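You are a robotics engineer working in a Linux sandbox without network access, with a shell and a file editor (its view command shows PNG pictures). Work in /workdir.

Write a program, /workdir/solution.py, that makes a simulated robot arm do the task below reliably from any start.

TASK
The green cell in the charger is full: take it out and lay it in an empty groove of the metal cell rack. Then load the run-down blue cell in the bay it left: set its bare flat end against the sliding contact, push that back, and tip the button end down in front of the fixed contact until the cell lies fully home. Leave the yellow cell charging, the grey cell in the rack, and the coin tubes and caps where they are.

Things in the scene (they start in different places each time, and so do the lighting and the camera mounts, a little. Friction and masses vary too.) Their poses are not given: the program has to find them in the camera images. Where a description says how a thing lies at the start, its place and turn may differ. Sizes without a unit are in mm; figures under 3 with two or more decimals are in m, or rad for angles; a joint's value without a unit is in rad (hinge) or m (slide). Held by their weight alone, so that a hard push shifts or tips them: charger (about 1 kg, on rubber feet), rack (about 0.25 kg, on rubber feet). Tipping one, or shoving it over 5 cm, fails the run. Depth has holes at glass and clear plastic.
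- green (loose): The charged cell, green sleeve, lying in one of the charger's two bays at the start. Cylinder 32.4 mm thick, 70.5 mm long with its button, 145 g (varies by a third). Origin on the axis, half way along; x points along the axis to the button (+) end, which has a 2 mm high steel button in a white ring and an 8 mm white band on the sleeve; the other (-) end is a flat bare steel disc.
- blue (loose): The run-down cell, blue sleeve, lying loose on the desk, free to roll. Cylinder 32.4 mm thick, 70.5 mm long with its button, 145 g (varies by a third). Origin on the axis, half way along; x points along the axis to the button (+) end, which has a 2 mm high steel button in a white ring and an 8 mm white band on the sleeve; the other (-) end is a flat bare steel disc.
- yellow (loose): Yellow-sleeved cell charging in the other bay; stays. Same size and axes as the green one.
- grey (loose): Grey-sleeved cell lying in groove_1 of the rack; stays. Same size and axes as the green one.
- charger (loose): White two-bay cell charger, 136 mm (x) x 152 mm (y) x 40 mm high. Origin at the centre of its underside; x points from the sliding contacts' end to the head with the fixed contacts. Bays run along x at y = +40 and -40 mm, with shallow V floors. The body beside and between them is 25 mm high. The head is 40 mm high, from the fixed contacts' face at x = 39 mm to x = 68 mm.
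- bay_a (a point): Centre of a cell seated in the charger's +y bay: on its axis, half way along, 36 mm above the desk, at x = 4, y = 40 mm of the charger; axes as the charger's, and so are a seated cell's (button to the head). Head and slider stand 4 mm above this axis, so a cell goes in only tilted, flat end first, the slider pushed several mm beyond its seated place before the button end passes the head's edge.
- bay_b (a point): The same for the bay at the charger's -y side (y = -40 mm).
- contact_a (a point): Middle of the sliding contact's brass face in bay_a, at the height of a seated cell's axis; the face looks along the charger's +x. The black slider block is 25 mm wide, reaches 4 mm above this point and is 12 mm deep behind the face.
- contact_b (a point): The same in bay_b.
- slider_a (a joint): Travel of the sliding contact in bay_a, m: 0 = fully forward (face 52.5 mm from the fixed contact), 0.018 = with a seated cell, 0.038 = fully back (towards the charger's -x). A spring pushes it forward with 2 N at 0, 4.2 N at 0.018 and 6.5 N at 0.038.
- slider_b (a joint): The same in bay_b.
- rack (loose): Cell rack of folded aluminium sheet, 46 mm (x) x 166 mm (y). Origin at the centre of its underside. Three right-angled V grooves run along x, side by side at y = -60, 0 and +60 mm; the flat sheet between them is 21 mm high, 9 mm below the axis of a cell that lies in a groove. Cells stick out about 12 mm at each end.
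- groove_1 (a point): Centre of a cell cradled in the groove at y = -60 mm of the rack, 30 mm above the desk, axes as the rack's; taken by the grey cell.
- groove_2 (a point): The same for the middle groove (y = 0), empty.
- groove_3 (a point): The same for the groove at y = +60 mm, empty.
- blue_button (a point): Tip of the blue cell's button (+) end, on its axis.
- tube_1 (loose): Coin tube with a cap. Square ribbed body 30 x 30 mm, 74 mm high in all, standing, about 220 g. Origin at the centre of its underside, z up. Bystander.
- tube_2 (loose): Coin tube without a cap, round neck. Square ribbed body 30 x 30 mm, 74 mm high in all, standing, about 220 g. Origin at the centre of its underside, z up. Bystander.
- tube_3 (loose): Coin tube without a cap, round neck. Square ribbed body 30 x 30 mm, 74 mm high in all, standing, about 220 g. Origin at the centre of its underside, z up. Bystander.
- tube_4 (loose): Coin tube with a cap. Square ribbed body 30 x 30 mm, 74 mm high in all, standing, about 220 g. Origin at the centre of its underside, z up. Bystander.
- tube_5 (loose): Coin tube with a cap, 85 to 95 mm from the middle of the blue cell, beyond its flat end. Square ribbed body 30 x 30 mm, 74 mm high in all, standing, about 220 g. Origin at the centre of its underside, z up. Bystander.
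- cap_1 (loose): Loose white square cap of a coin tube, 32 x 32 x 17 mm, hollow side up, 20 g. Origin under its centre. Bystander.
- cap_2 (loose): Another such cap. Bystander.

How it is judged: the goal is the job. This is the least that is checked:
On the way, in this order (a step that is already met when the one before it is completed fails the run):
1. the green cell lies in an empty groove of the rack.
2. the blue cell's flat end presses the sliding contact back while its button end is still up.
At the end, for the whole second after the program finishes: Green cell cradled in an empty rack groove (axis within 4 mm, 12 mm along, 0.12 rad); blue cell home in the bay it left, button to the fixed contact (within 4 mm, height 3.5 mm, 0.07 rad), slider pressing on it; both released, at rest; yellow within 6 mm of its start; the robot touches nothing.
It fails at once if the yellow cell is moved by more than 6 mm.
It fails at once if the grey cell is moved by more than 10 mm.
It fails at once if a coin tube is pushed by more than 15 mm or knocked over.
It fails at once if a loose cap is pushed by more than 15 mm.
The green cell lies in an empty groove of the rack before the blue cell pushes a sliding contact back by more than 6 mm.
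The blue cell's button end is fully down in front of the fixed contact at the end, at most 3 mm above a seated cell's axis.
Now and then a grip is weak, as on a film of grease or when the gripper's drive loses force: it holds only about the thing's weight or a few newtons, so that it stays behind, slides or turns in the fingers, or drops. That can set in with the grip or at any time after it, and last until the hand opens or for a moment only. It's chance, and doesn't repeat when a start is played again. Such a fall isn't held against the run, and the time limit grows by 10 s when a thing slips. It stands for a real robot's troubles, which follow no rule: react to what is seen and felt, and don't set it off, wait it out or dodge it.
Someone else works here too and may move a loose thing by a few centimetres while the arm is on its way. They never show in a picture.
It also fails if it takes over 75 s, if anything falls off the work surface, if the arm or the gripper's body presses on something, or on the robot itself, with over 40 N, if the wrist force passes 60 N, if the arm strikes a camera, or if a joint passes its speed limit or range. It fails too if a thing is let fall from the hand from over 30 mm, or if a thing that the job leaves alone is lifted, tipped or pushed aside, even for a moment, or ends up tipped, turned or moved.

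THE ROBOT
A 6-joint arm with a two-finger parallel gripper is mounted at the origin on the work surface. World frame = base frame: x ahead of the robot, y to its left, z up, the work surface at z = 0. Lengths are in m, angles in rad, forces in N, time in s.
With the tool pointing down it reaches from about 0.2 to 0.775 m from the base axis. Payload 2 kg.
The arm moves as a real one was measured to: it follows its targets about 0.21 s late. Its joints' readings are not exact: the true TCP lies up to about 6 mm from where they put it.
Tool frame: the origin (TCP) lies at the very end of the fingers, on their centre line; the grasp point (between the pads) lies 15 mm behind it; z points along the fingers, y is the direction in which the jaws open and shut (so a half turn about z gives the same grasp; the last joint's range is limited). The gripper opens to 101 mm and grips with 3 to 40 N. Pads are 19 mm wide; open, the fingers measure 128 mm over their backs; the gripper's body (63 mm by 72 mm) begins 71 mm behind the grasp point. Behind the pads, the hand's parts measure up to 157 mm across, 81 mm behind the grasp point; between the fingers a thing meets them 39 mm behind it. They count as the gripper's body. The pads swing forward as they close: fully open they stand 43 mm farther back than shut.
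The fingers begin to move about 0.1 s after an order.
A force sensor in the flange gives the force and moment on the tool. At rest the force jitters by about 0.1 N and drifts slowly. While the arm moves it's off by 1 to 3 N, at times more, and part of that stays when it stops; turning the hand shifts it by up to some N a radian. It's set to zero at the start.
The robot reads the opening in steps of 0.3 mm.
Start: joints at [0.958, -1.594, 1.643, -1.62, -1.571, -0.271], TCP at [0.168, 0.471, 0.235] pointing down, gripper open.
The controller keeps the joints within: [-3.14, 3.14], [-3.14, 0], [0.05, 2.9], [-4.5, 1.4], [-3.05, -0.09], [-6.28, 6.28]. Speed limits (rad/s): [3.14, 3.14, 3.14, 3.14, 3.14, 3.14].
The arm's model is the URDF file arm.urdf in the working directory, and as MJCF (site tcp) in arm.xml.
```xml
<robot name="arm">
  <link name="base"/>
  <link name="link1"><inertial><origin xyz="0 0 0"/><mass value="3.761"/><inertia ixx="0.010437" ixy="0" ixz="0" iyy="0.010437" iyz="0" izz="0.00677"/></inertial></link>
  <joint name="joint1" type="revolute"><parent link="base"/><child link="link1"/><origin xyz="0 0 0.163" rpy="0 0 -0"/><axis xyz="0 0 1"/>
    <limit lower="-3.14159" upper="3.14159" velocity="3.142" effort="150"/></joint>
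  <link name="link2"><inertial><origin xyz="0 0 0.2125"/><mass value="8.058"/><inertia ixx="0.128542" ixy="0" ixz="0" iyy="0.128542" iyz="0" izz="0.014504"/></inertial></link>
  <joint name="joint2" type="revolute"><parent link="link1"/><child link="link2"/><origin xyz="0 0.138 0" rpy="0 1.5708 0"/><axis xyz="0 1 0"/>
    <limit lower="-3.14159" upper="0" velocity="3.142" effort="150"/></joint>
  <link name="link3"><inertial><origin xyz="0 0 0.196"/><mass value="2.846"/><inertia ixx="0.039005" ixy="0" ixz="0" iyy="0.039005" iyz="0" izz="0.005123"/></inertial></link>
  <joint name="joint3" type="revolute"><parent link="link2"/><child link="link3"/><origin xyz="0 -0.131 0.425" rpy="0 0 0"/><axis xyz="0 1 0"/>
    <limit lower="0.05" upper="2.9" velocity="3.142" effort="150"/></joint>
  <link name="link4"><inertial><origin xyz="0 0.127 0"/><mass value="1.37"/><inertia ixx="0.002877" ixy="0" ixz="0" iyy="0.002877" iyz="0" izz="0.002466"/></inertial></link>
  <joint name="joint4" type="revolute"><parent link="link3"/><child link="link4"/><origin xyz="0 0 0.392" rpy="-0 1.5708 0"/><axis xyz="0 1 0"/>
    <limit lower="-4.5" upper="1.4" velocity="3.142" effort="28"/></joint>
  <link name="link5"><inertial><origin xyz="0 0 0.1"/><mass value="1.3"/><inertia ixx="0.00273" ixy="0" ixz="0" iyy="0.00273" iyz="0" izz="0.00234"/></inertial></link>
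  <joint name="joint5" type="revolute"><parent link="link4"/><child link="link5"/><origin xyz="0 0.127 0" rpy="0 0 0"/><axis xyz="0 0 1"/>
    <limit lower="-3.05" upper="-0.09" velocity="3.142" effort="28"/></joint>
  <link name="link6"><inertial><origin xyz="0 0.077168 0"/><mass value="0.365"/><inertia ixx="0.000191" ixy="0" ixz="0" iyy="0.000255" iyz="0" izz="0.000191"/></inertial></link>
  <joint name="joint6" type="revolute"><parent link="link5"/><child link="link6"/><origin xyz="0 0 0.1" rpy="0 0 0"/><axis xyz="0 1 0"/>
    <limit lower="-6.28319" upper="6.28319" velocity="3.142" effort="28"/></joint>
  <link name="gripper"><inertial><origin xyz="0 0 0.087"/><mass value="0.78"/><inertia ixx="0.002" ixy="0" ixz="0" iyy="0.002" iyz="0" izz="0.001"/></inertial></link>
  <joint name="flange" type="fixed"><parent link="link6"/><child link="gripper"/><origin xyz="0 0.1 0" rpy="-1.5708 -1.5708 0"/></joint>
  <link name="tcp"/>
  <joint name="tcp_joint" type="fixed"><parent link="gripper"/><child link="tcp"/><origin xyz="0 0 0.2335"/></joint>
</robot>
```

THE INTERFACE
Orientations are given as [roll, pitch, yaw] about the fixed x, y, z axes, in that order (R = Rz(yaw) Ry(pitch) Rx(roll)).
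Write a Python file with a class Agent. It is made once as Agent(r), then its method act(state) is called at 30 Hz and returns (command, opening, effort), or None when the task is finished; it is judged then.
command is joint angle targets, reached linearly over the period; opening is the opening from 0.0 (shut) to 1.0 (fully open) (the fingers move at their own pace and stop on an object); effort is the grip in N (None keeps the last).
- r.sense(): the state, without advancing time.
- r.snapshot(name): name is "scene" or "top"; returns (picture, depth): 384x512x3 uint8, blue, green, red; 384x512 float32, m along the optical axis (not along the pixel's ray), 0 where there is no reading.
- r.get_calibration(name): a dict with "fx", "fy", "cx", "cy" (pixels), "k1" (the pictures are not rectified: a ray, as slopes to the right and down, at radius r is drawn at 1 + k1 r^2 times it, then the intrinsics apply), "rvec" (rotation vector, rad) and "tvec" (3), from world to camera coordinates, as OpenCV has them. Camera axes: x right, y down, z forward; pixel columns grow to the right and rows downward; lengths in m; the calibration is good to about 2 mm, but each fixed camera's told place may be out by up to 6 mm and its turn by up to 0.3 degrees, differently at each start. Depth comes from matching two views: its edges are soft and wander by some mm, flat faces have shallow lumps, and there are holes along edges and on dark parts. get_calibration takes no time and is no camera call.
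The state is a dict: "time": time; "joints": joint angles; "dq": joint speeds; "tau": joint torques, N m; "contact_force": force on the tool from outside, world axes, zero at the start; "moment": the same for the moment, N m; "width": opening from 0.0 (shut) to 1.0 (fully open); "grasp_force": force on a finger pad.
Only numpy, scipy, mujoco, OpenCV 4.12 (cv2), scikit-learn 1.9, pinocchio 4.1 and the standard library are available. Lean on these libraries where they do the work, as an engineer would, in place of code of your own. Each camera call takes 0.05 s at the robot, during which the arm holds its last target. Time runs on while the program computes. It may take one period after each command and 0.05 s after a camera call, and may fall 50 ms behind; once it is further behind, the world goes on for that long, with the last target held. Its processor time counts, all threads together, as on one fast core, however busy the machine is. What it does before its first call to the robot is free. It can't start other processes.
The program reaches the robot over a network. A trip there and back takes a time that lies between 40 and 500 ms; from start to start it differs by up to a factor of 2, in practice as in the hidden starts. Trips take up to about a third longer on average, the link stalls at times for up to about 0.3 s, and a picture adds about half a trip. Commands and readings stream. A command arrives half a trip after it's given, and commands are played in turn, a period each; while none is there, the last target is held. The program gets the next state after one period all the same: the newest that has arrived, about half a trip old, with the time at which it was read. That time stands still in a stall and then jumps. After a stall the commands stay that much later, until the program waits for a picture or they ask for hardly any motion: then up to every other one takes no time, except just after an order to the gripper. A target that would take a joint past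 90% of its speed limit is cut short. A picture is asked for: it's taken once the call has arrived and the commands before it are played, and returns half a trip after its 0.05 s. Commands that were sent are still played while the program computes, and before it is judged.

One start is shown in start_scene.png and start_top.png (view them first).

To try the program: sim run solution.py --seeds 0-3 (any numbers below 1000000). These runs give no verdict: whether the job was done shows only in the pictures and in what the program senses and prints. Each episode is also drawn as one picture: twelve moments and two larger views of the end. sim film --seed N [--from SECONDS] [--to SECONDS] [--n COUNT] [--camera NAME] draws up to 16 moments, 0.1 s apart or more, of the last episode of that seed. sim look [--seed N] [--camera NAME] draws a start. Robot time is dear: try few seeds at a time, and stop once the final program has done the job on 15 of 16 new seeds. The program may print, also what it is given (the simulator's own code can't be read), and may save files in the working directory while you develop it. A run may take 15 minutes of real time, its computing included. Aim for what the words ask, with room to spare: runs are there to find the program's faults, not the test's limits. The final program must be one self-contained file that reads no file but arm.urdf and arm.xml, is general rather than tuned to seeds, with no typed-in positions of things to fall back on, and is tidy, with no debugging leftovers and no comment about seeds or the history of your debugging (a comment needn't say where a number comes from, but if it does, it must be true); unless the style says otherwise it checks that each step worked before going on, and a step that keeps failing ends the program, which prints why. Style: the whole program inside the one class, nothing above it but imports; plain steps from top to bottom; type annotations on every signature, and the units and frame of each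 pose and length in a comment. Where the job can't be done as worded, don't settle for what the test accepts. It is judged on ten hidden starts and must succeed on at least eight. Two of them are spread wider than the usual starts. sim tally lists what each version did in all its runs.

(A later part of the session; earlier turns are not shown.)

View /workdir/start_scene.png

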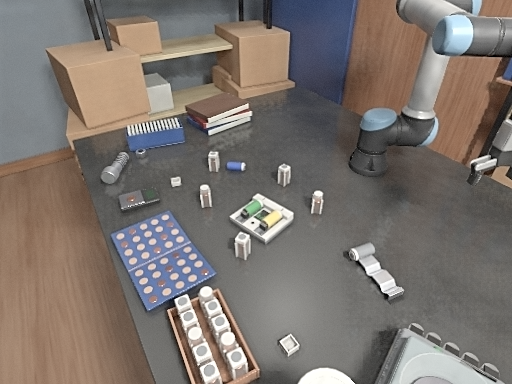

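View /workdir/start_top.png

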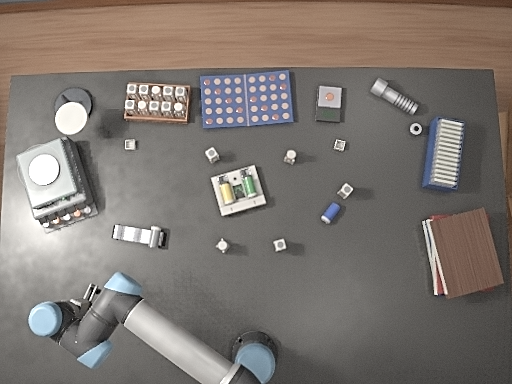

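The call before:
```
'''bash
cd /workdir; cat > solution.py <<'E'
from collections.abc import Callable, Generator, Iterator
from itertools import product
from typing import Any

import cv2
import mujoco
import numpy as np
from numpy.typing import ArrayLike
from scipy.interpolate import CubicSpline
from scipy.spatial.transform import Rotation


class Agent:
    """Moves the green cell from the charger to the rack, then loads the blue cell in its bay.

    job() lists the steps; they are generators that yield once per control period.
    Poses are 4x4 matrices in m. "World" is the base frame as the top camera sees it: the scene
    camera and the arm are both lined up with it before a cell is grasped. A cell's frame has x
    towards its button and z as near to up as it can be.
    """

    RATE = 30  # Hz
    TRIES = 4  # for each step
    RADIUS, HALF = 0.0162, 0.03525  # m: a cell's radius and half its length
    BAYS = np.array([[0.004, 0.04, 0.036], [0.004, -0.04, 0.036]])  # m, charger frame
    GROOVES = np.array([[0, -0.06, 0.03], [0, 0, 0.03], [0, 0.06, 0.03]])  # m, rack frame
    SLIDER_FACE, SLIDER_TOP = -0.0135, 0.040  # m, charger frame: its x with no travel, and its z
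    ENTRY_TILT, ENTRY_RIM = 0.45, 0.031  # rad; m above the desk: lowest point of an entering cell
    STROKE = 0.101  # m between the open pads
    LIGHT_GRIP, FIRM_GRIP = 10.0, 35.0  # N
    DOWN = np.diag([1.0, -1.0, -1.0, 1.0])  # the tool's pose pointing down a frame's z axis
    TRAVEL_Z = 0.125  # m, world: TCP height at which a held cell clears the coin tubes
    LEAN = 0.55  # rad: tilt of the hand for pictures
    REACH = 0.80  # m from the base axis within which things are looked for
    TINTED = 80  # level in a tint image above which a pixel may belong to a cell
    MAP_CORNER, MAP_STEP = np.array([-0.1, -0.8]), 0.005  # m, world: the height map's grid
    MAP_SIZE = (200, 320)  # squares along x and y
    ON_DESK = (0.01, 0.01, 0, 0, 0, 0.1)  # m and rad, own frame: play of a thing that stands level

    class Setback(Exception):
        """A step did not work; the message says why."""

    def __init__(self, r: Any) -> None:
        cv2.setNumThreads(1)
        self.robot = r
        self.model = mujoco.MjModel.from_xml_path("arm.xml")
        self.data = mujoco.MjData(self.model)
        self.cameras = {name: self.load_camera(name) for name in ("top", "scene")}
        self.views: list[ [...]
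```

        yield from self.put_down("green", seat)

    def load_in_bay(self) -> Iterator[None]:
        """Set the held blue cell against the slider, push that back, and tip the cell home."""
        for _ in range(self.TRIES):
            yield from self.present("blue", self.charger @ self.pose(self.bay))
            yield from self.hover(self.pose([0, 0, 0.03]) @ self.in_bay(-0.010))
            if self.moved(self.charger_model(), self.charger) is None:
                break
        else:
            raise self.Setback("the charger does not stay put")
        before = self.check_grip("blue")  # m, tool frame
        self.check_force()
        entry, self.rest = self.in_bay(-0.010), self.bay[2]  # m, world
        yield from self.move(entry, 0.04, guard=12)

        # The charger can slide on the desk under little more than the spring's force. So the
        # slider goes only 5 mm past its seated place, and the flat end rubs down on it, not up.
        try:
            late = yield from self.feel_slider()  # m
            yield from self.move(self.in_bay(late + 0.023), 0.025, guard=14)
            yield from self.wait_for_arm()
            self.look()
            if not self.near(self.find_held("blue"), before, [0.0055] * 3, 0.17):
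                raise self.Setback("it has slipped in the fingers")
        except self.Setback:
            if self.carrying():
                yield from self.move(entry, 0.04, guard=14)
            raise

        # The spring takes the cell the last 2.5 mm to the fixed contact when the fingers open.
        tipping = [self.in_bay(late + 0.023, left) for left in np.linspace(1, 0, 9)]  # m, world
        seat = self.charger @ self.pose(self.bay - [late + 0.0025, 0, 0])  # m, world
        try:
            yield from self.follow(tipping, 1.3, guard=18)
            yield from self.put_down("blue", seat)
        except self.Setback:
            if self.carrying():
                yield from self.let_go("blue")
            raise

    def feel_slider(self) -> Generator[None, None, float]:
        """Push the tilted cell against the slider. Returns how much later than foreseen (m) its
        spring was met, from the step in the force."""
        yield from self.wait(0.2)
        first = len(self.history)
        yield from self.move(self.in_bay(0.016), 0.022, guard=14)
        for _ in range(self.RATE):
            if np.linalg.norm((self.tool(self.state["joints"]) - self.tool())[:3, 3]) < 0.002:
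                break
            yield
        states, start, ahead = self.history[first:], self.in_bay(0), self.charger[:3, 0]  # m, world
        travel = np.array([(start - self.tool(s["joints"]))[:3, 3] @ ahead for s in states])  # m
        force = np.array([s["contact_force"] @ ahead for s in states])  # N
        fits = []
        for late in np.arange(-0.009, 0.0121, 0.00025):  # m
            spring = (travel > late) * (2 + 118 * (travel - late))  # N
            terms = np.c_[spring, np.ones(len(spring))]
            solution = np.linalg.lstsq(terms, force)[0]
            misfit = np.sum((terms @ solution - force) ** 2) + (late / 0.005) ** 2
            fits.append((misfit, late, solution[0]))
        _, late, share = min(fits)
        if share < 0.5:
            raise self.Setback("the slider's spring was not felt")
        self.say(f"the slider was met {late * 1000:+.1f} mm from where it was foreseen")
        return float(late)

    def in_bay(self, travel: float, left: float = 1.0) -> np.ndarray:
        """Tool pose (m, world) at which the held cell's flat end holds the slider back by travel
        (m), with the share left of its tipping still to do."""
        tilt, rim = self.ENTRY_TILT * left, self.ENTRY_RIM - 0.004 * (1 - left)  # rad; m
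        x = self.SLIDER_FACE - travel + (self.SLIDER_TOP - rim) * np.tan(tilt)  # m, charger frame
        lowest = self.charger @ self.pose([x, self.bay[1], rim], pitch=-tilt)  # m, world
        return self.holding(lowest @ self.pose([self.HALF, 0, self.RADIUS]))

    def lies_in_rack(self, cell: np.ndarray) -> bool:
        """Whether a cell (m, world) is cradled in a groove that was empty, either way round."""
        seats = [self.rack @ self.pose(groove, yaw)  # m, world
                 for groove, yaw in product(self.GROOVES[1:], (0, np.pi))]
        return any(self.near(cell, seat, [0.009, 0.004, 0.006], 0.17) for seat in seats)

    def lies_home(self, cell: np.ndarray) -> bool:
        """Whether a cell (m, world) lies in the bay as the green one did."""
        return self.near(cell, self.charger @ self.pose(self.seated), [0.005, 0.004, 0.0025], 0.14)

    def recover(self, tint: str) -> Iterator[None]:
        """After a setback, get the hand empty; a cell that is still in it is laid on the desk."""
        for _ in range(self.TRIES):
            yield from self.wait(0.4)
            if not self.carrying():
                break
            self.held_width = min(self.held_width, self.width() + 0.0015)
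            try:
                yield from self.lay_on_desk(tint)
                return
            except self.Setback as why:
                self.say(f"{tint} cell: {why}")
                if self.cell_pose()[2, 3] < self.rest + 0.015:
                    break
        else:
            raise self.Setback(f"the {tint} cell cannot be put down")
        if self.held is not None:
            self.cells[tint], self.held = self.cell_pose(), None
        if self.opening == 0 and self.width() > 0.002:
            yield from self.open_fingers()

    def lay_on_desk(self, tint: str) -> Iterator[None]:
        """Put the held cell down on the nearest free part of the desk."""
        yield from self.peek(self.tool()[:2, 3], self.heading(self.tool()), 0.0)
        if self.held_width < 2.5 * self.RADIUS:
            self.held = self.find_held(tint)
        # The hand leans by 0.5 rad at most; the desk does the rest of the levelling.
        turned = np.arcsin(self.held[2, 0])  # rad
        pitch = turned - np.clip(turned, -0.5, 0.5)  # rad
        yaw = self.heading(self.tool() @ self.pose(yaw=self.heading(self.held)))  # rad, world
        height = self.HALF * abs(np.sin(pitch)) + self.RADIUS * np.cos(pitch)  # m
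        seat = self.pose([*self.free_spot(), height], yaw, pitch)  # m, world
        yield from self.move(self.raised(self.holding(seat)), 0.25)
        yield from self.move(self.holding(self.pose([0, 0, 0.03]) @ seat), 0.1)
        yield from self.put_down(tint, seat)

    # ------------------------------------------------------------------ parts of steps

    def peek(self, place: np.ndarray, yaw: float | None, aside: float = 0.06) -> Iterator[None]:
        """Take pictures with the hand aside (m) of a place (x, y in m, world), leaning so that the
        arm is out of the top camera's way. yaw (rad, world) is the hand's turn for the next step;
        with None it shows its broad side."""
        bearing = np.arctan2(place[1], place[0])  # rad, world
        radius = np.clip(np.hypot(*place), 0.3, 0.72)  # m
        away = bearing - np.interp(radius, [0.55, 0.72], [0.85, 1.7])  # rad, world
        spin = 0.0 if yaw is None else yaw - away  # rad
        frame = (self.pose(yaw=bearing) @ self.pose([radius, 0, self.TRAVEL_Z], away - bearing)
                 @ self.pose([aside, 0, 0], pitch=self.LEAN))  # m, world
        if self.held is None:
            tool = self.nearer_way(frame @ self.pose(yaw=spin) @ self.DOWN, self.tool())  # m, world
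        else:  # The scene camera gets nearly a side view of the cell.
            eye = np.linalg.inv(self.cameras["scene"]["pose"] @ frame)[:3, 3]  # m, in frame
            askew = (spin - np.arctan2(eye[1], eye[0])) % np.pi - np.pi / 2  # rad
            tool = frame @ self.pose(yaw=spin - askew + np.clip(askew, -0.4, 0.4)) @ self.DOWN
        yield from self.rise()
        yield from self.move(tool, 0.38 if self.held is None else 0.28)
        yield from self.wait_for_arm()
        self.look()
        self.update_offset(place)

    def update_offset(self, place: np.ndarray) -> None:
        """Keep the arm lined up with the pictures around a place (x, y in m, world)."""
        if self.charger_offset is None:
            return
        if np.linalg.norm(place - self.charger[:2, 3]) < 0.1:
            self.offset = self.charger_offset
        elif self.find_hand(0.009):
            # Keep the height that was felt, and stay on the top camera's line of sight to the hand.
            sight = (np.linalg.inv(self.cameras["top"]["pose"]) - self.tool())[:3, 3]  # m, world
            self.offset = self.seen_offset + sight / sight[2] * (self.offset - self.seen_offset)[2]

    def present(self, tint: str, seat: np.ndarray) -> Iterator[None]:
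        """Bring the held cell near its seat (m, world); see how it sits and where things stand."""
        yield from self.peek(seat[:2, 3], self.heading(self.holding(seat)))
        self.refresh()
        self.check_grip(tint)

    def rise(self) -> Iterator[None]:
        """Go straight up to travel height."""
        if self.tool()[2, 3] < self.TRAVEL_Z - 0.005:
            yield from self.move(self.raised(self.tool()), 0.13)

    def hover(self, tool: np.ndarray) -> Iterator[None]:
        """Come to a tool pose (m, world) from above and take a last pair of pictures."""
        if not self.near(self.tool(), tool, [0.01, 0.01, 0.03], 0.2):
            yield from self.rise()
            yield from self.move(self.raised(tool))
        yield from self.move(tool, 0.12)
        yield from self.wait_for_arm()
        self.look()

    def put_down(self, tint: str, seat: np.ndarray) -> Iterator[None]:
        """Lower the held cell onto its seat (m, world) by touch, and let go."""
        self.rest = seat[2, 3]
        yield from self.move(self.holding(self.pose([0, 0, 0.005]) @ seat), 0.03, guard=14)
        if not (yield from self.feel_down(0.015)):
            raise self.Setback("nothing was felt where it should come to rest")
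        yield from self.let_go(tint)

    def feel_down(self, limit: float) -> Generator[None, None, bool]:
        """Creep down by at most limit (m) and stop on contact; returns whether there was one. The
        grip eases on the way, so that a seat can level the cell between the pads."""
        start, free = self.tool(), np.inf  # m, world; N upward without contact
        depth, stamp = 0.0, -1.0  # m below the start; s
        while self.force(1)[2] - free < 6:
            self.check_width()
            if depth > limit:
                return False
            if self.state["time"] > stamp:  # No progress while the link is stalled.
                depth, stamp = depth + 0.005 / self.RATE, self.state["time"]
            if depth > 0.001:  # The arm, which lags, is about at the start by now.
                free = self.force(3)[2] if np.isinf(free) else free
                self.effort = max(self.effort - 2.5, self.LIGHT_GRIP)
            self.joints = self.solve(self.pose([0, 0, -depth]) @ start, self.joints)
            yield
        self.joints = np.array(self.state["joints"])
        return True

    def let_go(self, tint: str) -> Iterator[None]:
        """Release the held cell where it is."""
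        self.cells[tint], self.held = self.cell_pose(), None
        yield from self.wait(0.1)
        yield from self.open_fingers()

    def open_fingers(self) -> Iterator[None]:
        """Open just enough to be clear of what is between the pads."""
        self.opening = min(self.width() + 0.012, self.STROKE)
        yield from self.wait_for_fingers()

    # ------------------------------------------------------------------ checks on the grip

    def check_grip(self, tint: str) -> np.ndarray:
        """The held cell's pose (m, tool frame) in the latest pictures. A slide that stands out
        from the noise is allowed for from now on; a cell that cannot be placed is a setback."""
        self.check_width()
        seen = self.find_held(tint)  # m, tool frame
        if abs(seen[0, 3]) > 0.022 or abs(seen[2, 0]) > 0.22 or seen[2, 3] > -0.002:
            raise self.Setback("it has slipped in the fingers")
        along, _, up = (np.linalg.inv(self.held) @ seen)[:3, 3]  # m, cell frame
        self.held = self.held @ self.pose([along * (abs(along) > 0.003), 0, up * (up < -0.004)])
        return seen

    def check_width(self) -> None:
        """Make sure the held cell is still between the pads. If not, the hand must not come down
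        on it: it stops descending, and opens if the cell lies within the fingers' reach."""
        if self.held is None or self.width() > self.held_width - 0.0035:
            return
        above = self.pose([0, 0, 0.008]) @ self.tool(self.state["joints"])  # m, world
        if self.tool()[2, 3] < min(above[2, 3], self.TRAVEL_Z - 0.01):
            self.joints = self.solve(above, self.state["joints"])
        if self.cell_pose()[2, 3] < self.rest + 0.028:
            self.opening = self.held_width + 0.012
        raise self.Setback("it has slipped out of the fingers")

    def check_force(self) -> None:
        """Make sure the pads press as firmly as they were told to."""
        if max(state["grasp_force"] for state in self.history[-3:]) < 0.6 * self.FIRM_GRIP:
            raise self.Setback("the grip is weak")

    def carrying(self) -> bool:
        """Whether the hand has a cell in it."""
        return self.held is not None and self.opening == 0 and self.width() > 0.015

    # ------------------------------------------------------------------ planning

    def plan_grasp(self, cell: np.ndarray) -> tuple[np.ndarray, float, float]:
        """Tool pose (m, world), opening (m) and expected width (m) for a cell (m, world): across
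        its middle if there is room, else nearer an end, else by its two ends."""
        # Each option: cost (m of room), place along the cell (m), turn (rad), how far the
        # fingertips go past its axis (m), opening (m), width (m).
        options = [(abs(along) / 8 + (0.058 - opening) / 10 + (0.007 - deep) / 3,
                    along, 0.0, deep, opening, 2 * self.RADIUS)
                   for along, deep, opening in product((0, -0.009, 0.009, -0.017, 0.017),
                                                       (0.007, 0.004), (0.058, 0.048, 0.041))]
        options += [(0.007, 0.0, np.pi / 2, 0.007, wide, 2 * self.HALF) for wide in (0.088, 0.081)]
        obstacles, plans = self.obstacles(cell), []  # m, world
        for cost, along, turn, deep, opening, width in options:
            tool = cell @ self.pose([along, 0, -deep - self.shortfall(width)], turn) @ self.DOWN
            room = min(self.clearance(tool, opening, width, obstacles), 0.003)  # m
            plans.append((room - cost, room, tool, opening, width))
        _, room, tool, opening, width = max(plans, key=lambda plan: plan[0])
        if room < -0.010:
            raise self.Setback("there is no room for the fingers around it")
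        return self.nearer_way(tool, self.tool()), opening, width

    def obstacles(self, cell: np.ndarray, with_rack: bool = True) -> np.ndarray:
        """Points (m, world) on top of all that stands around the cell at cell (m, world)."""
        heights = self.height_map()  # m
        index = np.argwhere(heights > 0.016)
        points = np.c_[self.MAP_CORNER + self.MAP_STEP * index, heights[tuple(index.T)]]  # m, world
        # Depth smears outlines, so known things are cut out generously and put back from their sizes.
        for pose, half in ((cell, (0.050, 0.036, 0.024)),  # m, world; m, own frame
                           (self.charger, (0.078, 0.086, 0.062)),
                           (self.rack, (0.044, 0.093, 0.056))):
            points = points[(np.abs(self.carry(np.linalg.inv(pose), points)) > half).any(1)]
        across, along = np.linspace(-1, 1, 24), np.linspace(-1, 1, 12)
        body = self.box(68 * across, 76 * across, (25,))  # m, charger frame
        head = self.box((39, 46, 53, 60, 68), 76 * across, (40,))  # m, charger frame
        yellow = self.box(42 * along - 3, np.array([-14, 0, 14]) - 1000 * self.bay[1], (52,))  # ditto
        grey = self.box(35 * along, (-75, -60, -45), (46,))  # m, rack frame
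        sheet = self.box(23 * along, 83 * across, (21,) if with_rack else (0,))  # m, rack frame
        points = np.vstack([points, self.carry(self.charger, np.vstack([body, head, yellow])),
                            self.carry(self.rack, np.vstack([grey, sheet]))])
        return points[np.linalg.norm(points - cell[:3, 3], axis=1) < 0.3]

    def clearance(self, tool: np.ndarray, opening: float, width: float,
                  obstacles: np.ndarray) -> float:
        """Least distance (m; negative: overlap) from obstacles (m, world) to the hand as it comes
        down to tool (m, world) and closes from opening to width (m)."""
        x, y, z = self.carry(np.linalg.inv(tool), obstacles).T  # m, tool frame
        tip = -self.shortfall(width)  # m, tool frame
        # Fingers, links and body, each as half its x size, its outer y and its end z (m, tool frame).
        parts = ((0.0095, opening / 2 + 0.0135, tip), (0.011, opening / 2 + 0.030, tip - 0.035),
                 (0.032, 0.045, -0.086))
        return min(np.maximum.reduce([np.abs(x) - half, np.abs(y) - outer, z - end]).min(initial=0.1)
                   for half, outer, end in parts)

    def free_spot(self) -> np.ndarray:
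        """The nearest place (x, y in m, world) with room to lay a cell down and grasp it again."""
        free = (cv2.blur(self.height_map(), (3, 3)) < 0.010).astype(np.uint8)
        room = cv2.distanceTransform(free, cv2.DIST_L2, 3).ravel() * self.MAP_STEP  # m
        spots = self.MAP_CORNER + self.MAP_STEP * np.indices(self.MAP_SIZE).reshape(2, -1).T  # m, world
        radius = np.hypot(*spots.T)  # m
        handy = (radius > 0.35) & (radius < 0.65) & (spots[:, 0] > 0.25)
        worth = 10 * np.minimum(room, 0.07) - np.linalg.norm(spots - self.tool()[:2, 3], axis=1)
        return spots[handy][np.argmax(worth[handy])]

    @staticmethod
    def swing(width: float) -> float:
        """Angle (rad) of the gripper's 55 mm links from the tool's z axis at an opening (m)."""
        return float(np.arcsin(0.058 + width / 0.11))

    def shortfall(self, width: float) -> float:
        """How far (m) the fingertips stand behind the TCP at an opening (m)."""
        return 0.055 * (np.cos(self.swing(0)) - np.cos(self.swing(width)))

    def holding(self, cell: np.ndarray) -> np.ndarray:
        """Tool pose (m, world) that puts the held cell at cell (m, world)."""
        return cell @ np.linalg.inv(self.held)

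    def cell_pose(self) -> np.ndarray:
        """Pose (m, world) of the held cell."""
        return self.tool(self.state["joints"]) @ self.held

    def raised(self, tool: np.ndarray) -> np.ndarray:
        """A tool pose (m, world) taken straight up or down to travel height."""
        return self.pose([0, 0, self.TRAVEL_Z - tool[2, 3]]) @ tool

    def nearer_way(self, tool: np.ndarray, other: np.ndarray) -> np.ndarray:
        """A tool pose or its half turn, whichever is nearer to the other tool pose (m, world)."""
        return tool if tool[:2, 1] @ other[:2, 1] >= 0 else tool @ self.pose(yaw=np.pi)

    # ------------------------------------------------------------------ motion

    def tool(self, joints: np.ndarray | None = None) -> np.ndarray:
        """Pose (m, world) of the TCP at joints (rad), by default the commanded ones."""
        self.data.qpos[:] = self.joints if joints is None else joints
        mujoco.mj_kinematics(self.model, self.data)
        tool = np.eye(4)
        tool[:3, :3] = self.data.site("tcp").xmat.reshape(3, 3)
        tool[:3, 3] = self.data.site("tcp").xpos + self.offset
        return tool

    def solve(self, tool: np.ndarray, joints: np.ndarray) -> np.ndarray:
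        """Joints (rad) near the given ones that put the TCP at tool (m, world)."""
        jacobian, site = np.zeros((6, 6)), self.model.site("tcp").id
        for _ in range(20):
            now = self.tool(joints)  # m, world
            turn = Rotation.from_matrix(tool[:3, :3] @ now[:3, :3].T).as_rotvec()  # rad, world
            error = np.r_[tool[:3, 3] - now[:3, 3], turn]
            if np.abs(error).max() < 1e-6 and 0.15 < joints[2] < 2.85:
                return joints
            mujoco.mj_comPos(self.model, self.data)
            mujoco.mj_jacSite(self.model, self.data, jacobian[:3], jacobian[3:], site)
            joints = joints + np.linalg.solve(jacobian, error)
        raise self.Setback("a pose is out of the arm's reach")

    def move(self, goal: np.ndarray, speed: float = 0.3, guard: float = np.inf) -> Iterator[None]:
        """Take the TCP straight to goal (m, world) at a mean speed (m/s); guard as in follow()."""
        ends = []  # world: place (m), lean of the hand (rotation vector, rad), spin about it (rad)
        for tool in (self.tool(), goal):
            lean = Rotation.align_vectors(tool[:3, 2], [0, 0, -1])[0]
            upright = lean.as_matrix().T @ tool[:3, :3]
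            ends.append(np.r_[tool[:3, 3], lean.as_rotvec(), self.heading(upright)])
        start, end = ends
        spin = (end[6] - start[6] + np.pi) % (2 * np.pi) - np.pi  # rad
        sweep = np.arctan2(end[1], end[0]) - np.arctan2(start[1], start[0])  # rad, about the base
        if abs(spin) > 0.7 and abs(self.joints[5] + sweep - spin) > 5.0:
            spin -= 2 * np.pi * np.sign(spin)  # The long way round keeps the last joint in range.
        end[6] = start[6] + spin
        path = [self.nudges(knot[None, :6])[0] @ self.pose(yaw=knot[6]) @ self.DOWN  # m, world
                for knot in np.linspace(start, end, 12)]
        yield from self.follow(path, np.linalg.norm(end[:3] - start[:3]) / speed, guard)

    def follow(self, path: list[np.ndarray], seconds: float, guard: float) -> Iterator[None]:
        """Run smoothly along tool poses (m, world). Stops with a setback if the held cell is lost
        or the force on the tool changes by more than guard (N)."""
        knots = [self.joints]  # rad
        for tool in path[1:]:
            knots.append(self.solve(tool, knots[-1]))
        curve = CubicSpline(np.linspace(0, 1, len(knots)), knots)
        steepest = np.abs(np.diff(knots, axis=0)).max() * (len(knots) - 1)  # rad per whole path
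        seconds = max(seconds, steepest / 1.3, 0.4)
        free = self.force(5)  # N, world
        for t in np.linspace(0, 1, int(seconds * self.RATE) + 1)[1:]:
            self.joints = curve(t ** 3 * (10 - 15 * t + 6 * t * t))
            yield
            self.check_width()
            if np.linalg.norm(self.force(3) - free) > guard:
                self.joints = np.array(self.state["joints"])
                raise self.Setback("the hand met something")

    def wait(self, seconds: float) -> Iterator[None]:
        """Hold the last command."""
        for _ in range(round(seconds * self.RATE)):
            yield

    def wait_for_arm(self) -> Iterator[None]:
        """Hold until the arm has caught up with its command."""
        for _ in range(self.RATE):
            if np.abs(self.state["joints"] - self.joints).max() < 0.0007:
                return
            yield
            self.check_width()

    def wait_for_fingers(self) -> Iterator[None]:
        """Hold until the fingers have acted on an order and stand still."""
        yield from self.wait(0.25)
        width, since = self.width(), self.state["time"]  # m; s
        while self.state["time"] - since < 0.15:
            yield
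            if abs(self.width() - width) > 0.0005:
                width, since = self.width(), self.state["time"]

    def force(self, count: int) -> np.ndarray:
        """The force on the tool (N, world) as the median of the last count readings."""
        return np.median([state["contact_force"] for state in self.history[-count:]], axis=0)

    def width(self) -> float:
        """The gap between the pads (m)."""
        return self.state["width"] * self.STROKE

    # ------------------------------------------------------------------ finding things

    def look(self) -> None:
        """Take a picture with each camera."""
        self.views = [self.make_view(name, *self.robot.snapshot(name)) for name in ("top", "scene")]
        self.state = self.robot.sense()

    def find_all(self, least: float) -> None:
        """Find the charger, the rack and the two cells, each with a match of at least least."""
        self.look()
        top, heights = self.views[0], self.height_map()
        poses = []  # m, world
        for name, solids, model in (("charger", self.charger_solids(), self.charger_model()),
                                    ("rack", self.rack_solids(), self.rack_model())):
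            pose = self.spot(heights, solids)
            tries = pose @ self.grid([0.02, 0.02, 0, 0, 0, 0.3], 0.005, 0.075)  # m, world
            pose, support = self.fit([top], model, self.search([top], model, pose, tries)[0], self.ON_DESK)
            if support < least:
                raise self.Setback(f"the {name} cannot be made out")
            poses.append(pose)
        self.charger, self.rack = poses
        sleeves = np.stack([self.project(top, self.charger, self.barrel() / 2 + bay) for bay in self.BAYS])
        self.bay = self.BAYS[np.argmax(self.sample(top["green"], sleeves).mean(1))]
        self.cells = {"green": self.charger @ self.pose(self.bay), "blue": self.find_cell([top], "blue", least)}
        others = (top["blue"] > 0.7 * self.TINTED).astype(np.uint8)
        around = self.project(top, self.cells["blue"], 1.5 * self.barrel()).astype(np.int32)  # pixels
        self.backdrop["blue"] = cv2.fillConvexPoly(others, cv2.convexHull(around), 0) > 0

    def refresh(self) -> None:
        """Follow the charger and the rack in the latest pictures."""
        poses = []  # m, world
        for name, model, pose in (("charger", self.charger_model(), self.charger),
                                  ("rack", self.rack_model(), self.rack)):
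            rough = self.moved(model, pose)  # m, world
            seen, support = self.fit(self.views, model, pose if rough is None else rough, self.ON_DESK)
            poses.append(seen if support > 0.5 and not self.near(seen, pose, [0.0025] * 3, 0.03) else pose)
            if not self.near(poses[-1], pose, [0.005] * 3, 0.1):
                self.say(f"the {name} has moved by {np.linalg.norm((seen - pose)[:3, 3]) * 1000:.0f} mm")
        self.charger, self.rack = poses

    def moved(self, model: list[tuple], pose: np.ndarray) -> np.ndarray | None:
        """A pose that suits the latest pictures clearly better than pose (both m, world), if any."""
        close = pose @ self.grid([0.003, 0.003, 0, 0, 0, 0], 0.003)  # m, world
        wide = pose @ self.grid([0.06, 0.06, 0, 0, 0, 0.3], 0.005)  # m, world
        _, before = self.search(self.views, model, pose, close)
        other, after = self.search(self.views, model, pose, wide)
        return other if after > max(before + 0.1, 0.3) else None

    def find_hand(self, span: float) -> bool:
        """Look for the hand within span (m) of where it last showed; returns whether it was seen."""
        told = self.pose(-self.offset) @ self.tool(self.state["joints"])  # m, base frame
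        model, guess = self.hand_model(), self.pose(self.seen_offset) @ told  # m, world
        guess, _ = self.search(self.views, model, guess, guess @ self.grid([span] * 3 + [0] * 3, 0.003))
        seen, support = self.fit(self.views, model, guess, [0.004] * 3 + [0] * 3)  # m, world
        if support > 0.45:
            self.seen_offset = seen[:3, 3] - told[:3, 3]
        return support > 0.45

    def find_cell(self, views: list[dict], tint: str, least: float = 0.3) -> np.ndarray:
        """Pose (m, world) of the loose cell of a tint, wherever it lies, with a match of at least
        least. With the top view alone it is taken to lie on the desk."""
        model, top = self.cell_model(tint), views[0]
        mask = (top[tint] > self.TINTED) & ~self.backdrop.get(tint, np.False_)
        mask[::2], mask[:, ::2] = False, False
        spots = self.cloud(top, mask) - [0, 0, 0.012]  # m, world: about on the axis
        spots = spots[(spots[:, 2] < 0.07) & (np.hypot(*spots[:, :2].T) < self.REACH)]
        unhidden = np.linalg.inv(top["pose"])[:3, 3] - [0, 0, 0.7]  # m, world: above the arm
        found = [(np.eye(4), 0.0)]
        for yaw in np.arange(12 if len(spots) else 0) * np.pi / 12:
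            tries = np.tile(self.pose(yaw=yaw), (len(spots), 1, 1))  # m, world
            tries[:, :3, 3] = spots + 0.006 * tries[0, :3, 0]
            found.append(self.search([top], model, self.pose(unhidden, yaw), tries))
        cell, score = max(found, key=lambda result: result[1])  # m, world
        if score < least:
            raise self.Setback(f"the {tint} cell is nowhere to be seen")
        if len(views) > 1:
            tries = cell @ self.grid([0.004, 0.004, 0.02, 0, 0.6, 0.15], 0.004, 0.15)
            cell, _ = self.search(views, model, cell, tries)
            cell, _ = self.fit(views, model, cell, [0.01, 0.01, 0.01, 0, 0.2, 0.2])
        else:
            cell, _ = self.fit(views, model, cell, self.ON_DESK)
        cell = self.button_first(top, tint, cell)
        if len(views) == 1 or (cell[2, 3] < self.RADIUS + 0.008 and abs(cell[2, 0]) < 0.25):
            level = self.pose([*cell[:2, 3], self.RADIUS], self.heading(cell))  # m, world
            return self.fit(views, model, level, self.ON_DESK)[0]
        return self.pose(cell[:3, 3], self.heading(cell), -np.arcsin(cell[2, 0]))

    def button_first(self, view: dict, tint: str, cell: np.ndarray) -> np.ndarray:
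        """A cell's pose (m, world), turned if its white band is at the sleeve's other end. In
        doubt it points as it did before."""
        ways = np.stack([cell, cell @ self.pose([-0.0115, 0, 0], np.pi)])  # m, world
        band = self.box((27, 30), (-6, 0, 6), (15,))  # m, cell frame
        whiteness = self.sample(view["light"], self.project(view, ways, band)).mean(1)
        if tint in self.cells:
            whiteness += 15 * ways[:, :3, 0] @ self.cells[tint][:3, 0]
        return ways[np.argmax(whiteness)]

    def find_held(self, tint: str) -> np.ndarray:
        """Pose (m, tool frame) of the held cell, measured against the hand in the same pictures.
        The pads leave it free to slide along and out of them and to turn between them."""
        self.find_hand(0.006)
        model = self.held_model(tint)
        before = self.pose(self.seen_offset - self.offset) @ self.cell_pose()  # m, world
        close = before @ self.grid([0.003, 0.002, 0.002, 0, 0, 0], 0.002)  # m, world
        wide = before @ self.grid([0.032, 0, 0.012, 0, 1.2, 0], 0.004, 0.15)  # m, world
        _, unmoved = self.search(self.views, model, before, close)
        other, best = self.search(self.views, model, before, wide)
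        cell, _ = self.fit(self.views, model, other if best > unmoved + 0.055 else before,
                           [0.005, 0.001, 0.003, 0, 0.08, 0])
        shift = np.linalg.inv(before) @ cell  # m, cell frame
        return self.held @ self.pose([shift[0, 3], 0, shift[2, 3]], pitch=-np.arcsin(shift[2, 0]))

    def height_map(self) -> np.ndarray:
        """Heights (m) of what stands within reach; the first index is x, the second y (world)."""
        total, weight = np.zeros((2, self.MAP_SIZE[0] * self.MAP_SIZE[1]))
        for view, trust in zip(self.views, (1.0, 2.0)):
            points = self.cloud(view)  # m, world
            index = np.rint((points[:, :2] - self.MAP_CORNER) / self.MAP_STEP).astype(int)
            keep = ((index >= 0) & (index < self.MAP_SIZE)).all(1) & (points[:, 2] < 0.085)
            keep &= np.hypot(points[:, 0], points[:, 1]) < self.REACH + 0.08
            squares = np.ravel_multi_index(index[keep].T, self.MAP_SIZE)
            total += trust * np.bincount(squares, points[keep, 2], len(total))
            weight += trust * np.bincount(squares, None, len(total))
        total, weight = (cv2.GaussianBlur(layer.reshape(self.MAP_SIZE), (0, 0), 0.6)
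                         for layer in (total, weight))
        return (total / np.maximum(weight, 1e-3)).astype(np.float32)

    def spot(self, heights: np.ndarray, solids: list[np.ndarray]) -> np.ndarray:
        """Rough pose (m, world) of the thing made of solids (m, own frame) in a height map."""
        found, margin = [], 23  # squares around the template's middle
        for yaw in np.arange(40) * np.pi / 20:
            template = np.zeros((2 * margin + 1,) * 2, np.float32)  # m
            for solid in sorted(solids, key=lambda part: part[:, 2].max()):
                squares = self.carry(self.pose(yaw=yaw), solid)[:, 1::-1] / self.MAP_STEP + margin
                hull = cv2.convexHull(np.rint(squares).astype(np.int32))
                cv2.fillConvexPoly(template, hull, float(solid[:, 2].max()) - 0.005)
            area = cv2.dilate((template > 0).astype(np.float32), np.ones((5, 5), np.uint8))
            misfit = (cv2.matchTemplate(heights ** 2, area, cv2.TM_CCORR) + np.sum(template ** 2)
                      - 2 * cv2.matchTemplate(heights, template, cv2.TM_CCORR)) / area.sum()
            value, _, corner, _ = cv2.minMaxLoc(misfit)
            centre = self.MAP_CORNER + self.MAP_STEP * (np.array(corner[::-1]) + margin)  # m, world
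            found.append((value, self.pose([*centre, 0], yaw)))
        return min(found, key=lambda result: result[0])[1]

    # ------------------------------------------------------------------ models
    # A model is a list of (shape, its pose in the thing's frame in m). A shape is (tint, convex
    # parts that stand out in that tint, convex parts that may hide them), as corner points in m.

    def charger_solids(self) -> list[np.ndarray]:
        """The charger's body, head and cells (m, charger frame)."""
        return [self.box((-68, 68), (-76, 76), (2, 25)), self.box((39, 68), (-76, 76), (25, 40)),
                *(self.barrel() + bay for bay in self.BAYS)]

    def charger_model(self) -> list[tuple]:
        """The charger's outline and its top faces: the light decides which of them shows better."""
        body, head, *cells = self.charger_solids()
        faces = [self.box((-68, 39), (-76, 76), (25,)), self.box((39, 68), (-76, 76), (40,))]
        return [(("light", parts, cells), np.eye(4)) for parts in ([body, head], faces)]

    def rack_solids(self) -> list[np.ndarray]:
        """The rack's facets and the grey cell (m, rack frame)."""
        grooves = [(y + dy, z) for y in (-60, 0, 60) for dy, z in ((-14, 21), (0, 7), (14, 21))]  # mm
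        folds = [self.box((-23, 23), (y,), (z,)) for y, z in [(-83, 21), *grooves, (83, 21)]]
        return [np.vstack(pair) for pair in zip(folds, folds[1:])] + [self.barrel() + self.GROOVES[0]]

    def rack_model(self) -> list[tuple]:
        """The outline of the rack with the grey cell."""
        return [(("light", self.rack_solids(), []), np.eye(4))]

    def cell_model(self, tint: str, at: np.ndarray | None = None) -> list[tuple]:
        """The coloured sleeve of a cell, alone or at a pose (m) in another thing's frame."""
        return [((tint, [self.barrel()], []), np.eye(4) if at is None else at)]

    def held_model(self, tint: str) -> list[tuple]:
        """The held cell's sleeve, and the pads and links that may hide it."""
        pad = self.box((-11, 11), (16, 30), (-40, -2))  # m, tool frame
        link = np.vstack([self.box((-13, 13), (26, 46), (-48,)),  # m, tool frame
                          self.box((-13, 13), (10, 30), (-100,))])
        covers = [self.carry(np.linalg.inv(self.held), part * [1, side, 1])  # m, cell frame
                  for part, side in product((pad, link), (-1, 1))]
        return [((tint, [self.barrel()], covers), np.eye(4))]

    def hand_model(self) -> list[tuple]:
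        """The gripper's light housing and link plates as they stand now (m, tool frame)."""
        housing = np.vstack([self.box((-18.5, 18.5), (-32, 32), (-189, -137)),
                             self.box((-14, 14), (-36.5, 36.5), (-189, -137))])
        plate = np.vstack([self.box((-2.5, 2.5), (-8, 8), (13, 58)),  # m from its pivot
                           self.box((-2.5, 2.5), (-3.5, 3.5), (63,))])
        plate = Rotation.from_euler("x", -self.swing(self.width())).apply(plate) + [0.0085, 0.0173, -0.109]
        plates = [plate * [x, y, 1] for x, y in product((-1, 1), (-1, 1))]
        return [(("light", [housing, *plates], []), np.eye(4))]

    # ------------------------------------------------------------------ matching models to pictures

    def search(self, views: list[dict], model: list[tuple], pose: np.ndarray,
               tries: np.ndarray) -> tuple[np.ndarray, float]:
        """The pose among tries at which a model's outline, as it looks at pose (all m, world),
        best meets the pictures' edges, and its score (at most 1)."""
        score, count = np.zeros(len(tries)), 0
        for view, (shape, at) in product(views, model):
            points, normals = self.outline(view, shape, pose @ at)
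            if len(points) < 8:
                continue
            stride = 1 + len(points) // 60
            points, normals = self.carry(at, points[::stride]), normals[::stride].astype(np.float32)
            if ("slopes", shape[0]) not in view:
                smooth = cv2.GaussianBlur(view[shape[0]], (0, 0), 0.7)
                view["slopes", shape[0]] = cv2.merge(np.gradient(smooth)[::-1])
            slopes = self.sample(view["slopes", shape[0]], self.project(view, tries, points))
            rise = slopes[..., 0] * normals[:, 0] + slopes[..., 1] * normals[:, 1]
            score += np.tanh(rise / 25).sum(1)
            count += len(points)
        best = int(np.argmax(score))
        return tries[best], float(score[best]) / max(count, 25)

    def fit(self, views: list[dict], model: list[tuple], pose: np.ndarray,
            spread: ArrayLike) -> tuple[np.ndarray, float]:
        """Refine a model's pose (m, world) until its outline meets the pictures' edges. spread is
        how far it may be out along and about its own axes (m, rad). Returns the pose and its
        support: the share of the outline that found an edge."""
        step = np.zeros(6)  # in units of spread
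        for reach in (2.5, 2.0, 1.5):  # pixels
            probes = pose @ self.nudges((step + np.vstack([np.zeros(6), 0.01 * np.eye(6)])) * spread)
            rows, gaps, weights = [], [], []
            for view, (shape, at) in product(views, model):
                points, normals, found, weight = self.edges(view, shape, probes[0] @ at, reach)
                gap = ((found - self.project(view, probes @ at, points)) * normals).sum(-1)  # pixels
                rows.append((gap[0] - gap[1:]).T / 0.01)
                gaps.append(gap[0] + rows[-1] @ step)
                weights.append(weight)
            rows, gaps, weights = np.vstack(rows), np.concatenate(gaps), np.concatenate(weights)
            misses = np.zeros(len(gaps))  # pixels
            for _ in range(5):
                weighted = rows.T * weights / (1 + (misses / 0.6) ** 2)
                step = np.linalg.solve(weighted @ rows + np.eye(6), weighted @ gaps)
                misses = gaps - rows @ step
        met = np.sum((weights > 0.2) & (np.abs(misses) < 1))
        return pose @ self.nudges((step * spread)[None])[0], float(met) / max(len(gaps), 25)

    def edges(self, view: dict, shape: tuple, pose: np.ndarray, reach: float) -> tuple:
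        """For a shape at pose (m, world): outline points (m, own frame), their normals, the edges
        found within reach of them (both pixels), and a weight for each (0: no edge)."""
        points, normals = self.outline(view, shape, pose)
        if not len(points):
            return points, normals, normals, np.zeros(0)
        pixels = self.project(view, pose, points)
        offsets = np.arange(-reach - 0.5, reach + 0.51, 0.125)  # pixels
        lines = pixels[:, None] + offsets[:, None] * normals[:, None]
        levels = self.sample(view[shape[0]], lines, cv2.INTER_CUBIC)
        rise = levels[:, 8:] - levels[:, :-8]
        peak = rise.argmax(1)
        weights = np.clip((rise.max(1) - 10) / 30, 0, 1) * (peak > 0) * (peak < rise.shape[1] - 1)
        return points, normals, pixels + offsets[peak + 4, None] * normals, weights

    def outline(self, view: dict, shape: tuple, pose: np.ndarray) -> tuple[np.ndarray, np.ndarray]:
        """Visible points (m, own frame) on the outline of a shape at pose (m, world), and their
        inward normals in the picture."""
        tint, parts, covers = shape
        sleeve = []
        if tint != "light":  # A cell's tint shows on the half that faces the camera, up to the band.
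            eye = np.linalg.inv(view["pose"] @ pose)[:3, 3]  # m, cell frame
            arc = np.arctan2(eye[2], eye[1]) + np.linspace(-np.pi / 2, np.pi / 2, 7)  # rad
            sleeve = [np.vstack([self.ring(-self.HALF, arc), self.ring(self.HALF - 0.0115, arc[::-1])])]
            covers = [cover for cover in covers if cover.mean(0) @ eye > 0]
        loops = sleeve + [part[cv2.convexHull(self.project(view, pose, part), returnPoints=False)[:, 0]]
                          for part in parts[len(sleeve):] + covers]  # m, own frame
        polygons = [self.project(view, pose, loop) for loop in loops]  # pixels
        points, normals = [], []
        for index, (loop, polygon) in enumerate(zip(loops[:len(parts)], polygons)):
            sides = np.roll(polygon, -1, 0) - polygon  # pixels
            lengths = np.linalg.norm(sides, axis=1) + 1e-6  # pixels
            ends = np.cumsum(lengths)
            along = np.arange(0.75, ends[-1], 1.5)  # pixels
            side = np.searchsorted(ends, along)
            back = ((ends[side] - along) / lengths[side])[:, None]
            spots = back * loop[side] + (1 - back) * np.roll(loop, -1, 0)[side]  # m, own frame
            inward = (sides / lengths[:, None])[side, ::-1] * [-1, 1]
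            inward *= np.sign(cv2.contourArea(polygon, oriented=True))
            others = polygons[:index] + polygons[index + 1:]
            free = [all(cv2.pointPolygonTest(other, pixel, False) < 0 for other in others)
                    for pixel in (self.project(view, pose, spots) - inward).tolist()]
            points.append(spots[free])
            normals.append(inward[free])
        points, normals = np.vstack(points), np.vstack(normals)
        if not len(points):
            return points, normals
        pixels = self.project(view, pose, points)[None]
        nearest = self.sample(view["nearest"], pixels, cv2.INTER_NEAREST)[0]  # m from the camera
        clear = nearest > self.carry(view["pose"] @ pose, points)[:, 2] - 0.07
        return points[clear], normals[clear]

    # ------------------------------------------------------------------ cameras

    def load_camera(self, name: str) -> dict:
        """A camera's calibration, its camera-from-world pose (m) and the ray of each pixel."""
        camera = dict(self.robot.get_calibration(name))
        camera["pose"] = self.nudges(np.r_[camera["tvec"], camera["rvec"]][None])[0]
        matrix = np.array([[camera["fx"], 0, camera["cx"]], [0, camera["fy"], camera["cy"]], [0, 0, 1]])
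        pixels = np.dstack(np.meshgrid(np.arange(512.0), np.arange(384.0))).reshape(-1, 1, 2)
        slopes = cv2.undistortPoints(pixels, matrix, np.array([camera["k1"], 0, 0, 0]))
        camera["rays"] = np.dstack([slopes.reshape(384, 512, 2), np.ones((384, 512))])
        return camera

    def make_view(self, name: str, picture: np.ndarray, depth: np.ndarray) -> dict:
        """A camera with its depth (m) and one image for each tint."""
        blue, green, red = cv2.split(picture.astype(np.float32))
        square = np.ones((3, 3), np.uint8)
        view = dict(self.cameras[name], depth=depth, light=0.11 * blue + 0.59 * green + 0.3 * red,
                    nearest=cv2.erode(np.where(depth > 0, depth, np.float32(9)), square))
        gain = 3 * (130 / cv2.GaussianBlur(view["light"] + 10, (0, 0), 1.3)) ** 0.3  # lifts the shade
        for tint, excess in (("green", green - np.maximum(red, blue)),
                             ("blue", blue - np.maximum(red, green))):
            unglared = cv2.morphologyEx(excess, cv2.MORPH_CLOSE, square)
            view[tint] = cv2.GaussianBlur(unglared * gain, (0, 0), 0.7)
        return view

    def project(self, view: dict, pose: np.ndarray, points: np.ndarray) -> np.ndarray:
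        """Pixels (column, row) of points (m) given in the frame of one or many poses (m, world)."""
        seen = self.carry((view["pose"] @ pose).astype(np.float32), points.astype(np.float32))
        x, y = seen[..., 0] / seen[..., 2], seen[..., 1] / seen[..., 2]
        bend = 1 + view["k1"] * (x * x + y * y)
        return np.stack([view["fx"] * x * bend + view["cx"], view["fy"] * y * bend + view["cy"]], -1)

    def cloud(self, view: dict, mask: np.ndarray | bool = True) -> np.ndarray:
        """Points (m, world) of the masked pixels that have a depth reading."""
        mask = mask & (view["depth"] > 0)
        return self.carry(np.linalg.inv(view["pose"]), view["rays"][mask] * view["depth"][mask, None])

    @staticmethod
    def sample(image: np.ndarray, pixels: np.ndarray, mode: int = cv2.INTER_LINEAR) -> np.ndarray:
        """An image's values at a two-dimensional array of pixels."""
        return cv2.remap(image, pixels.astype(np.float32), None, mode, borderMode=cv2.BORDER_REPLICATE)

    # ------------------------------------------------------------------ geometry

    @staticmethod
    def pose(xyz: ArrayLike = (0, 0, 0), yaw: float = 0.0, pitch: float = 0.0) -> np.ndarray:
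        """Pose at xyz (m), turned by Rz(yaw) Ry(pitch) (rad), in the caller's frame."""
        out = np.eye(4)
        out[:3, :3] = Rotation.from_euler("yz", [pitch, yaw]).as_matrix()
        out[:3, 3] = xyz
        return out

    @staticmethod
    def nudges(steps: np.ndarray) -> np.ndarray:
        """Poses from rows of a shift (m) and a rotation vector (rad), in the caller's frame."""
        out = np.tile(np.eye(4), (len(steps), 1, 1))
        out[:, :3, :3] = Rotation.from_rotvec(steps[:, 3:]).as_matrix()
        out[:, :3, 3] = steps[:, :3]
        return out

    def grid(self, spans: ArrayLike, step: float, turn: float = 0.1) -> np.ndarray:
        """Poses covering +-spans (along x, y, z in m, then about them in rad; the caller's frame)
        at intervals of step (m) and turn (rad)."""
        axes = [np.arange(-round(span / size), round(span / size) + 1) * size
                for span, size in zip(spans, [step] * 3 + [turn] * 3)]
        return self.nudges(np.stack(np.meshgrid(*axes), -1).reshape(-1, 6))

    @staticmethod
    def carry(pose: np.ndarray, points: np.ndarray) -> np.ndarray:
        """Points (m) of a pose's frame, or of each of many poses, in the parent frame."""
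        return points @ np.swapaxes(pose[..., :3, :3], -1, -2) + pose[..., None, :3, 3]

    @staticmethod
    def near(pose: np.ndarray, other: np.ndarray, shift: ArrayLike, turn: float) -> bool:
        """Whether pose is within shift (m, along other's axes) of other, x axes within turn (rad)."""
        between = np.linalg.inv(other) @ pose
        return bool((np.abs(between[:3, 3]) < shift).all() and between[0, 0] > np.cos(turn))

    @staticmethod
    def heading(pose: np.ndarray) -> float:
        """Direction (rad) of a pose's x axis about its parent frame's z axis."""
        return float(np.arctan2(pose[1, 0], pose[0, 0]))

    @staticmethod
    def box(xs: ArrayLike, ys: ArrayLike, zs: ArrayLike) -> np.ndarray:
        """All points (m) with the given coordinates (mm): the corners of a box, or a grid."""
        return np.array(list(product(xs, ys, zs)), float) / 1000

    def ring(self, x: float, angles: np.ndarray) -> np.ndarray:
        """Points (m, cell frame) on a cell's sleeve at x (m) and angles (rad) from its y axis."""
        return np.c_[np.full(len(angles), x), self.RADIUS * np.cos(angles), self.RADIUS * np.sin(angles)]

    def barrel(self) -> np.ndarray:
        """Points (m, cell frame) on a cell's two rims."""
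        angles = np.arange(12) * np.pi / 6  # rad
        return np.vstack([self.ring(-self.HALF, angles), self.ring(self.HALF - 0.002, angles)])
E
sed -i 's/def find_cell(self,v,t):/def find_cell(self,v,t,*x):/; s/super().find_cell(v,t)/super().find_cell(v,t,*x)/' dev/dbg.py
sed -i "s/a.survey(); return a/list(a.survey()); a.align_cameras(); return a/" dev/off.py
sed -i 's/    T,s=a.track.*/    T,s=a.fit(a.views[:1],a.charger_model(),a.charger,a.ON_DESK);T,s=a.fit(a.views[:1],a.charger_model(),T,a.ON_DESK); print(n,"charger shift",f5(np.linalg.inv(C0)@T),round(s,2))/' dev/shift.py
python dev/t5.py | cut -c1-150; awk 'length>110' solution.py | wc -l
cat > dev/end.py <<'E'
D2=Agent
class Agent(D2):
    once=True
    def clearance(self,tool,opening,width,obs):
        c=super().clearance(tool,opening,width,obs)
        return -.02 if (self.once and not self.armed and self.held is None and width<.05) else c
    def lay_on_desk(self,t):
        self.once=False; yield from super().lay_on_desk(t)
E
(cat dev/inj.py dev/end.py; echo "MODE=('carryblue',0.7,'drop',.3)") > dev/m.py; sh dev/go.sh 18 dev/m.py
```

```text
0 [0.5, 0.1, 1.3, -0.4, 1.5] [0.7, -0.4, 0.0, 0.5, 0.0] (0.058, 0.0324) [0.0, 0.0, -10.4, -0.0, 0.0] 0.058 [909.5 156.5  61.  594.5]
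1 [-0.2, 0.6, -0.2, 0.2, -1.3] [-4.6, 0.4, 0.0, 0.9, 0.0] (0.058, 0.0324) [0.0, -0.0, -10.4, -180.0, 0.0] 0.058 [1152.   148.1   62.1  412.1]
3 [-1.8, -1.0, -0.0, 0.0, -1.7] [0.5, 0.4, 0.0, -1.6, 0.0] (0.058, 0.0324) [0.0, 0.0, -10.4, 0.0, 0.0] 0.058 [961.2 148.6  61.5 508.7]
4 [0.8, 0.0, 1.5, -1.3, 2.9] [0.2, 0.3, 0.0, 1.9, 0.0] (0.058, 0.0324) [0.0, 0.0, -10.4, -0.0, 0.0] 0.058 [1116.7  146.7   59.7  498. ]
5 [-0.2, 0.3, 1.8, 0.0, 0.7] [-0.1, -0.8, 0.0, -1.1, 0.0] (0.058, 0.0324) [0.0, 0.0, -10.4, -0.0, 0.0] 0.058 [1126.2  149.7   56.9  520.7]
6 [-0.4, -0.1, 0.8, 1.3, -1.9] [-0.3, -0.1, 0.0, -1.6, 0.0] (0.058, 0.0324) [0.0, -0.0, -10.4, -180.0, 0.0] 0.058 [1328.3  148.8   58.2  567.9]
7 [-0.3, -1.0, 0.7, -1.4, -1.3] [0.1, -0.1, 0.0, 0.4, 0.0] (0.058, 0.0324) [0.0, -0.0, -10.4, -180.0, 0.0] 0.058 [1327.5  157.6   58.9  514.4]
8 [-1.8, -0.9, 0.9, -0.5, -2.0] [-1.2, -0.5, 0.0, -0.0, 0.0] (0.058, 0.0324) [0.0, 0.0, -10.4, -180.0, 0.0] 0.058 [1330.5  147.    65.7  556. ]
9 [0.1, -0.1, -0.6, 1.3, 0.7] [0.0, -0.6, 0.0, 2.3, 0.0] (0.058, 0.0324) [0.0, -0.0, -10.4, -0.0, 0.0] 0.058 [1333.5  148.9   58.9  544.2]
10 [-0.9, 0.2, 0.7, 0.8, -2.6] [0.4, -0.1, 0.0, 0.3, 0.0] (0.058, 0.0324) [0.0, 0.0, -10.4, 0.0, 0.0] 0.058 [1365.5  152.8   61.9  624.2]
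11 [2.1, -0.1, 2.3, -3.3, 6.1] [-1.9, 0.4, 0.0, 0.2, 0.0] (0.058, 0.0324) [0.0, 0.0, -10.4, -180.0, 0.0] 0.058 [1280.5  149.3   61.   554.5]
12 [-0.4, -1.4, 2.0, -0.7, -0.7] [1.0, 0.1, 0.0, 0.6, 0.0] (0.058, 0.0324) [0.0, -0.0, -10.4, 0.0, 0.0] 0.058 [1342.9  148.3   61.8  548.6]
13 [1.0, -0.1, 3.1, -1.0, 2.6] [1.6, 0.3, 0.0, 0.3, 0.0] (0.058, 0.0324) [-0.0, 0.0, -10.4, -180.0, 0.0] 0.058 [1327.4  150.9   62.5  409.8]
14 [-0.1, -0.1, -0.5, -0.1, 0.7] [-0.6, 0.0, 0.0, -1.2, 0.0] (0.058, 0.0324) [0.0, 0.0, -10.4, -180.0, 0.0] 0.058 [982.7 141.5  61.4 386.2]
1
seed 18: stopped at 39.75 s: the force at the wrist passed 60 N (39.75 s, 1.42 s of it while the program computed)
  peaks (forces smoothed over 0.04 s; joint_speed as a share of its limit): {'wrist_N': 64.14, 'joint_speed': 0.73}
  printed:
      0.2 s    blue at [539.2, -188.3, 16.2, 150.9, 0.0] ('bay', [-70.0, 220.1, -19.8, -9.8, 0.0]) look 0
      3.9 s    green at [546.8, 41.6, 37.7, 163.8, -2.5] ('bay', [-1.0, 0.6, 1.7, 3.1, -2.5]) look 1
      7.9 s  the hand is [-2.5  3.4 -3.3] mm from where its joints put it
      8.3 s    grasp [-17.0, 0.0, -10.4, -0.0, 0.0] (0.058, 0.0324)
     16.7 s    held change [-2.4, -0.0, -1.7, -0.0, -0.6] look 4
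     19.0 s    held change [0.6, 0.0, 0.9, -0.0, -0.5] look 5
     21.8 s    touched at [0.3, -0.6, 0.7, -0.0, 0.1]
     24.2 s    green at [446.4, 361.6, 30.6, 45.7, -0.6] ('rack', [-2.7, 60.7, 30.6, 0.9, -0.6]) look 6
     24.2 s  the green cell is in place
     26.7 s    blue at [539.4, -188.0, 16.2, 149.9, 0.0] ('bay', [-70.0, 219.7, -19.8, -10.8, 0.0]) look 7
     26.7 s    grasp [0.0, 0.0, -10.4, -180.0, 0.0] (0.058, 0.0324)
     33.5 s  blue cell: it has slipped out of the fingers
     35.3 s    blue at [620.5, -78.5, 28.8, 163.7, 7.8] ('bay', [-110.3, 89.5, -7.2, 3.0, 7.8]) look 9
     35.8 s    blue at [619.4, -111.6, 16.2, 176.3, 0.0] ('bay', [-120.2, 121.2, -19.8, 15.6, 0.0]) look 10
     36.3 s    blue at [619.2, -111.2, 16.2, 176.1, 0.0] ('bay', [-119.8, 120.8, -19.8, 15.5, 0.0]) look 11
     36.3 s  the blue cell is not in place yet
     36.3 s    grasp [0.0, 0.0, -22.6, 90.0, 0.0] (0.088, 0.0705)
     39.7 s  blue cell: the hand met something
seed 18 drawn, picture: /workdir/pics/film_39_18.png
1 run
mv: cannot stat 'data/tmp99679.pkl': No such file or directory
```

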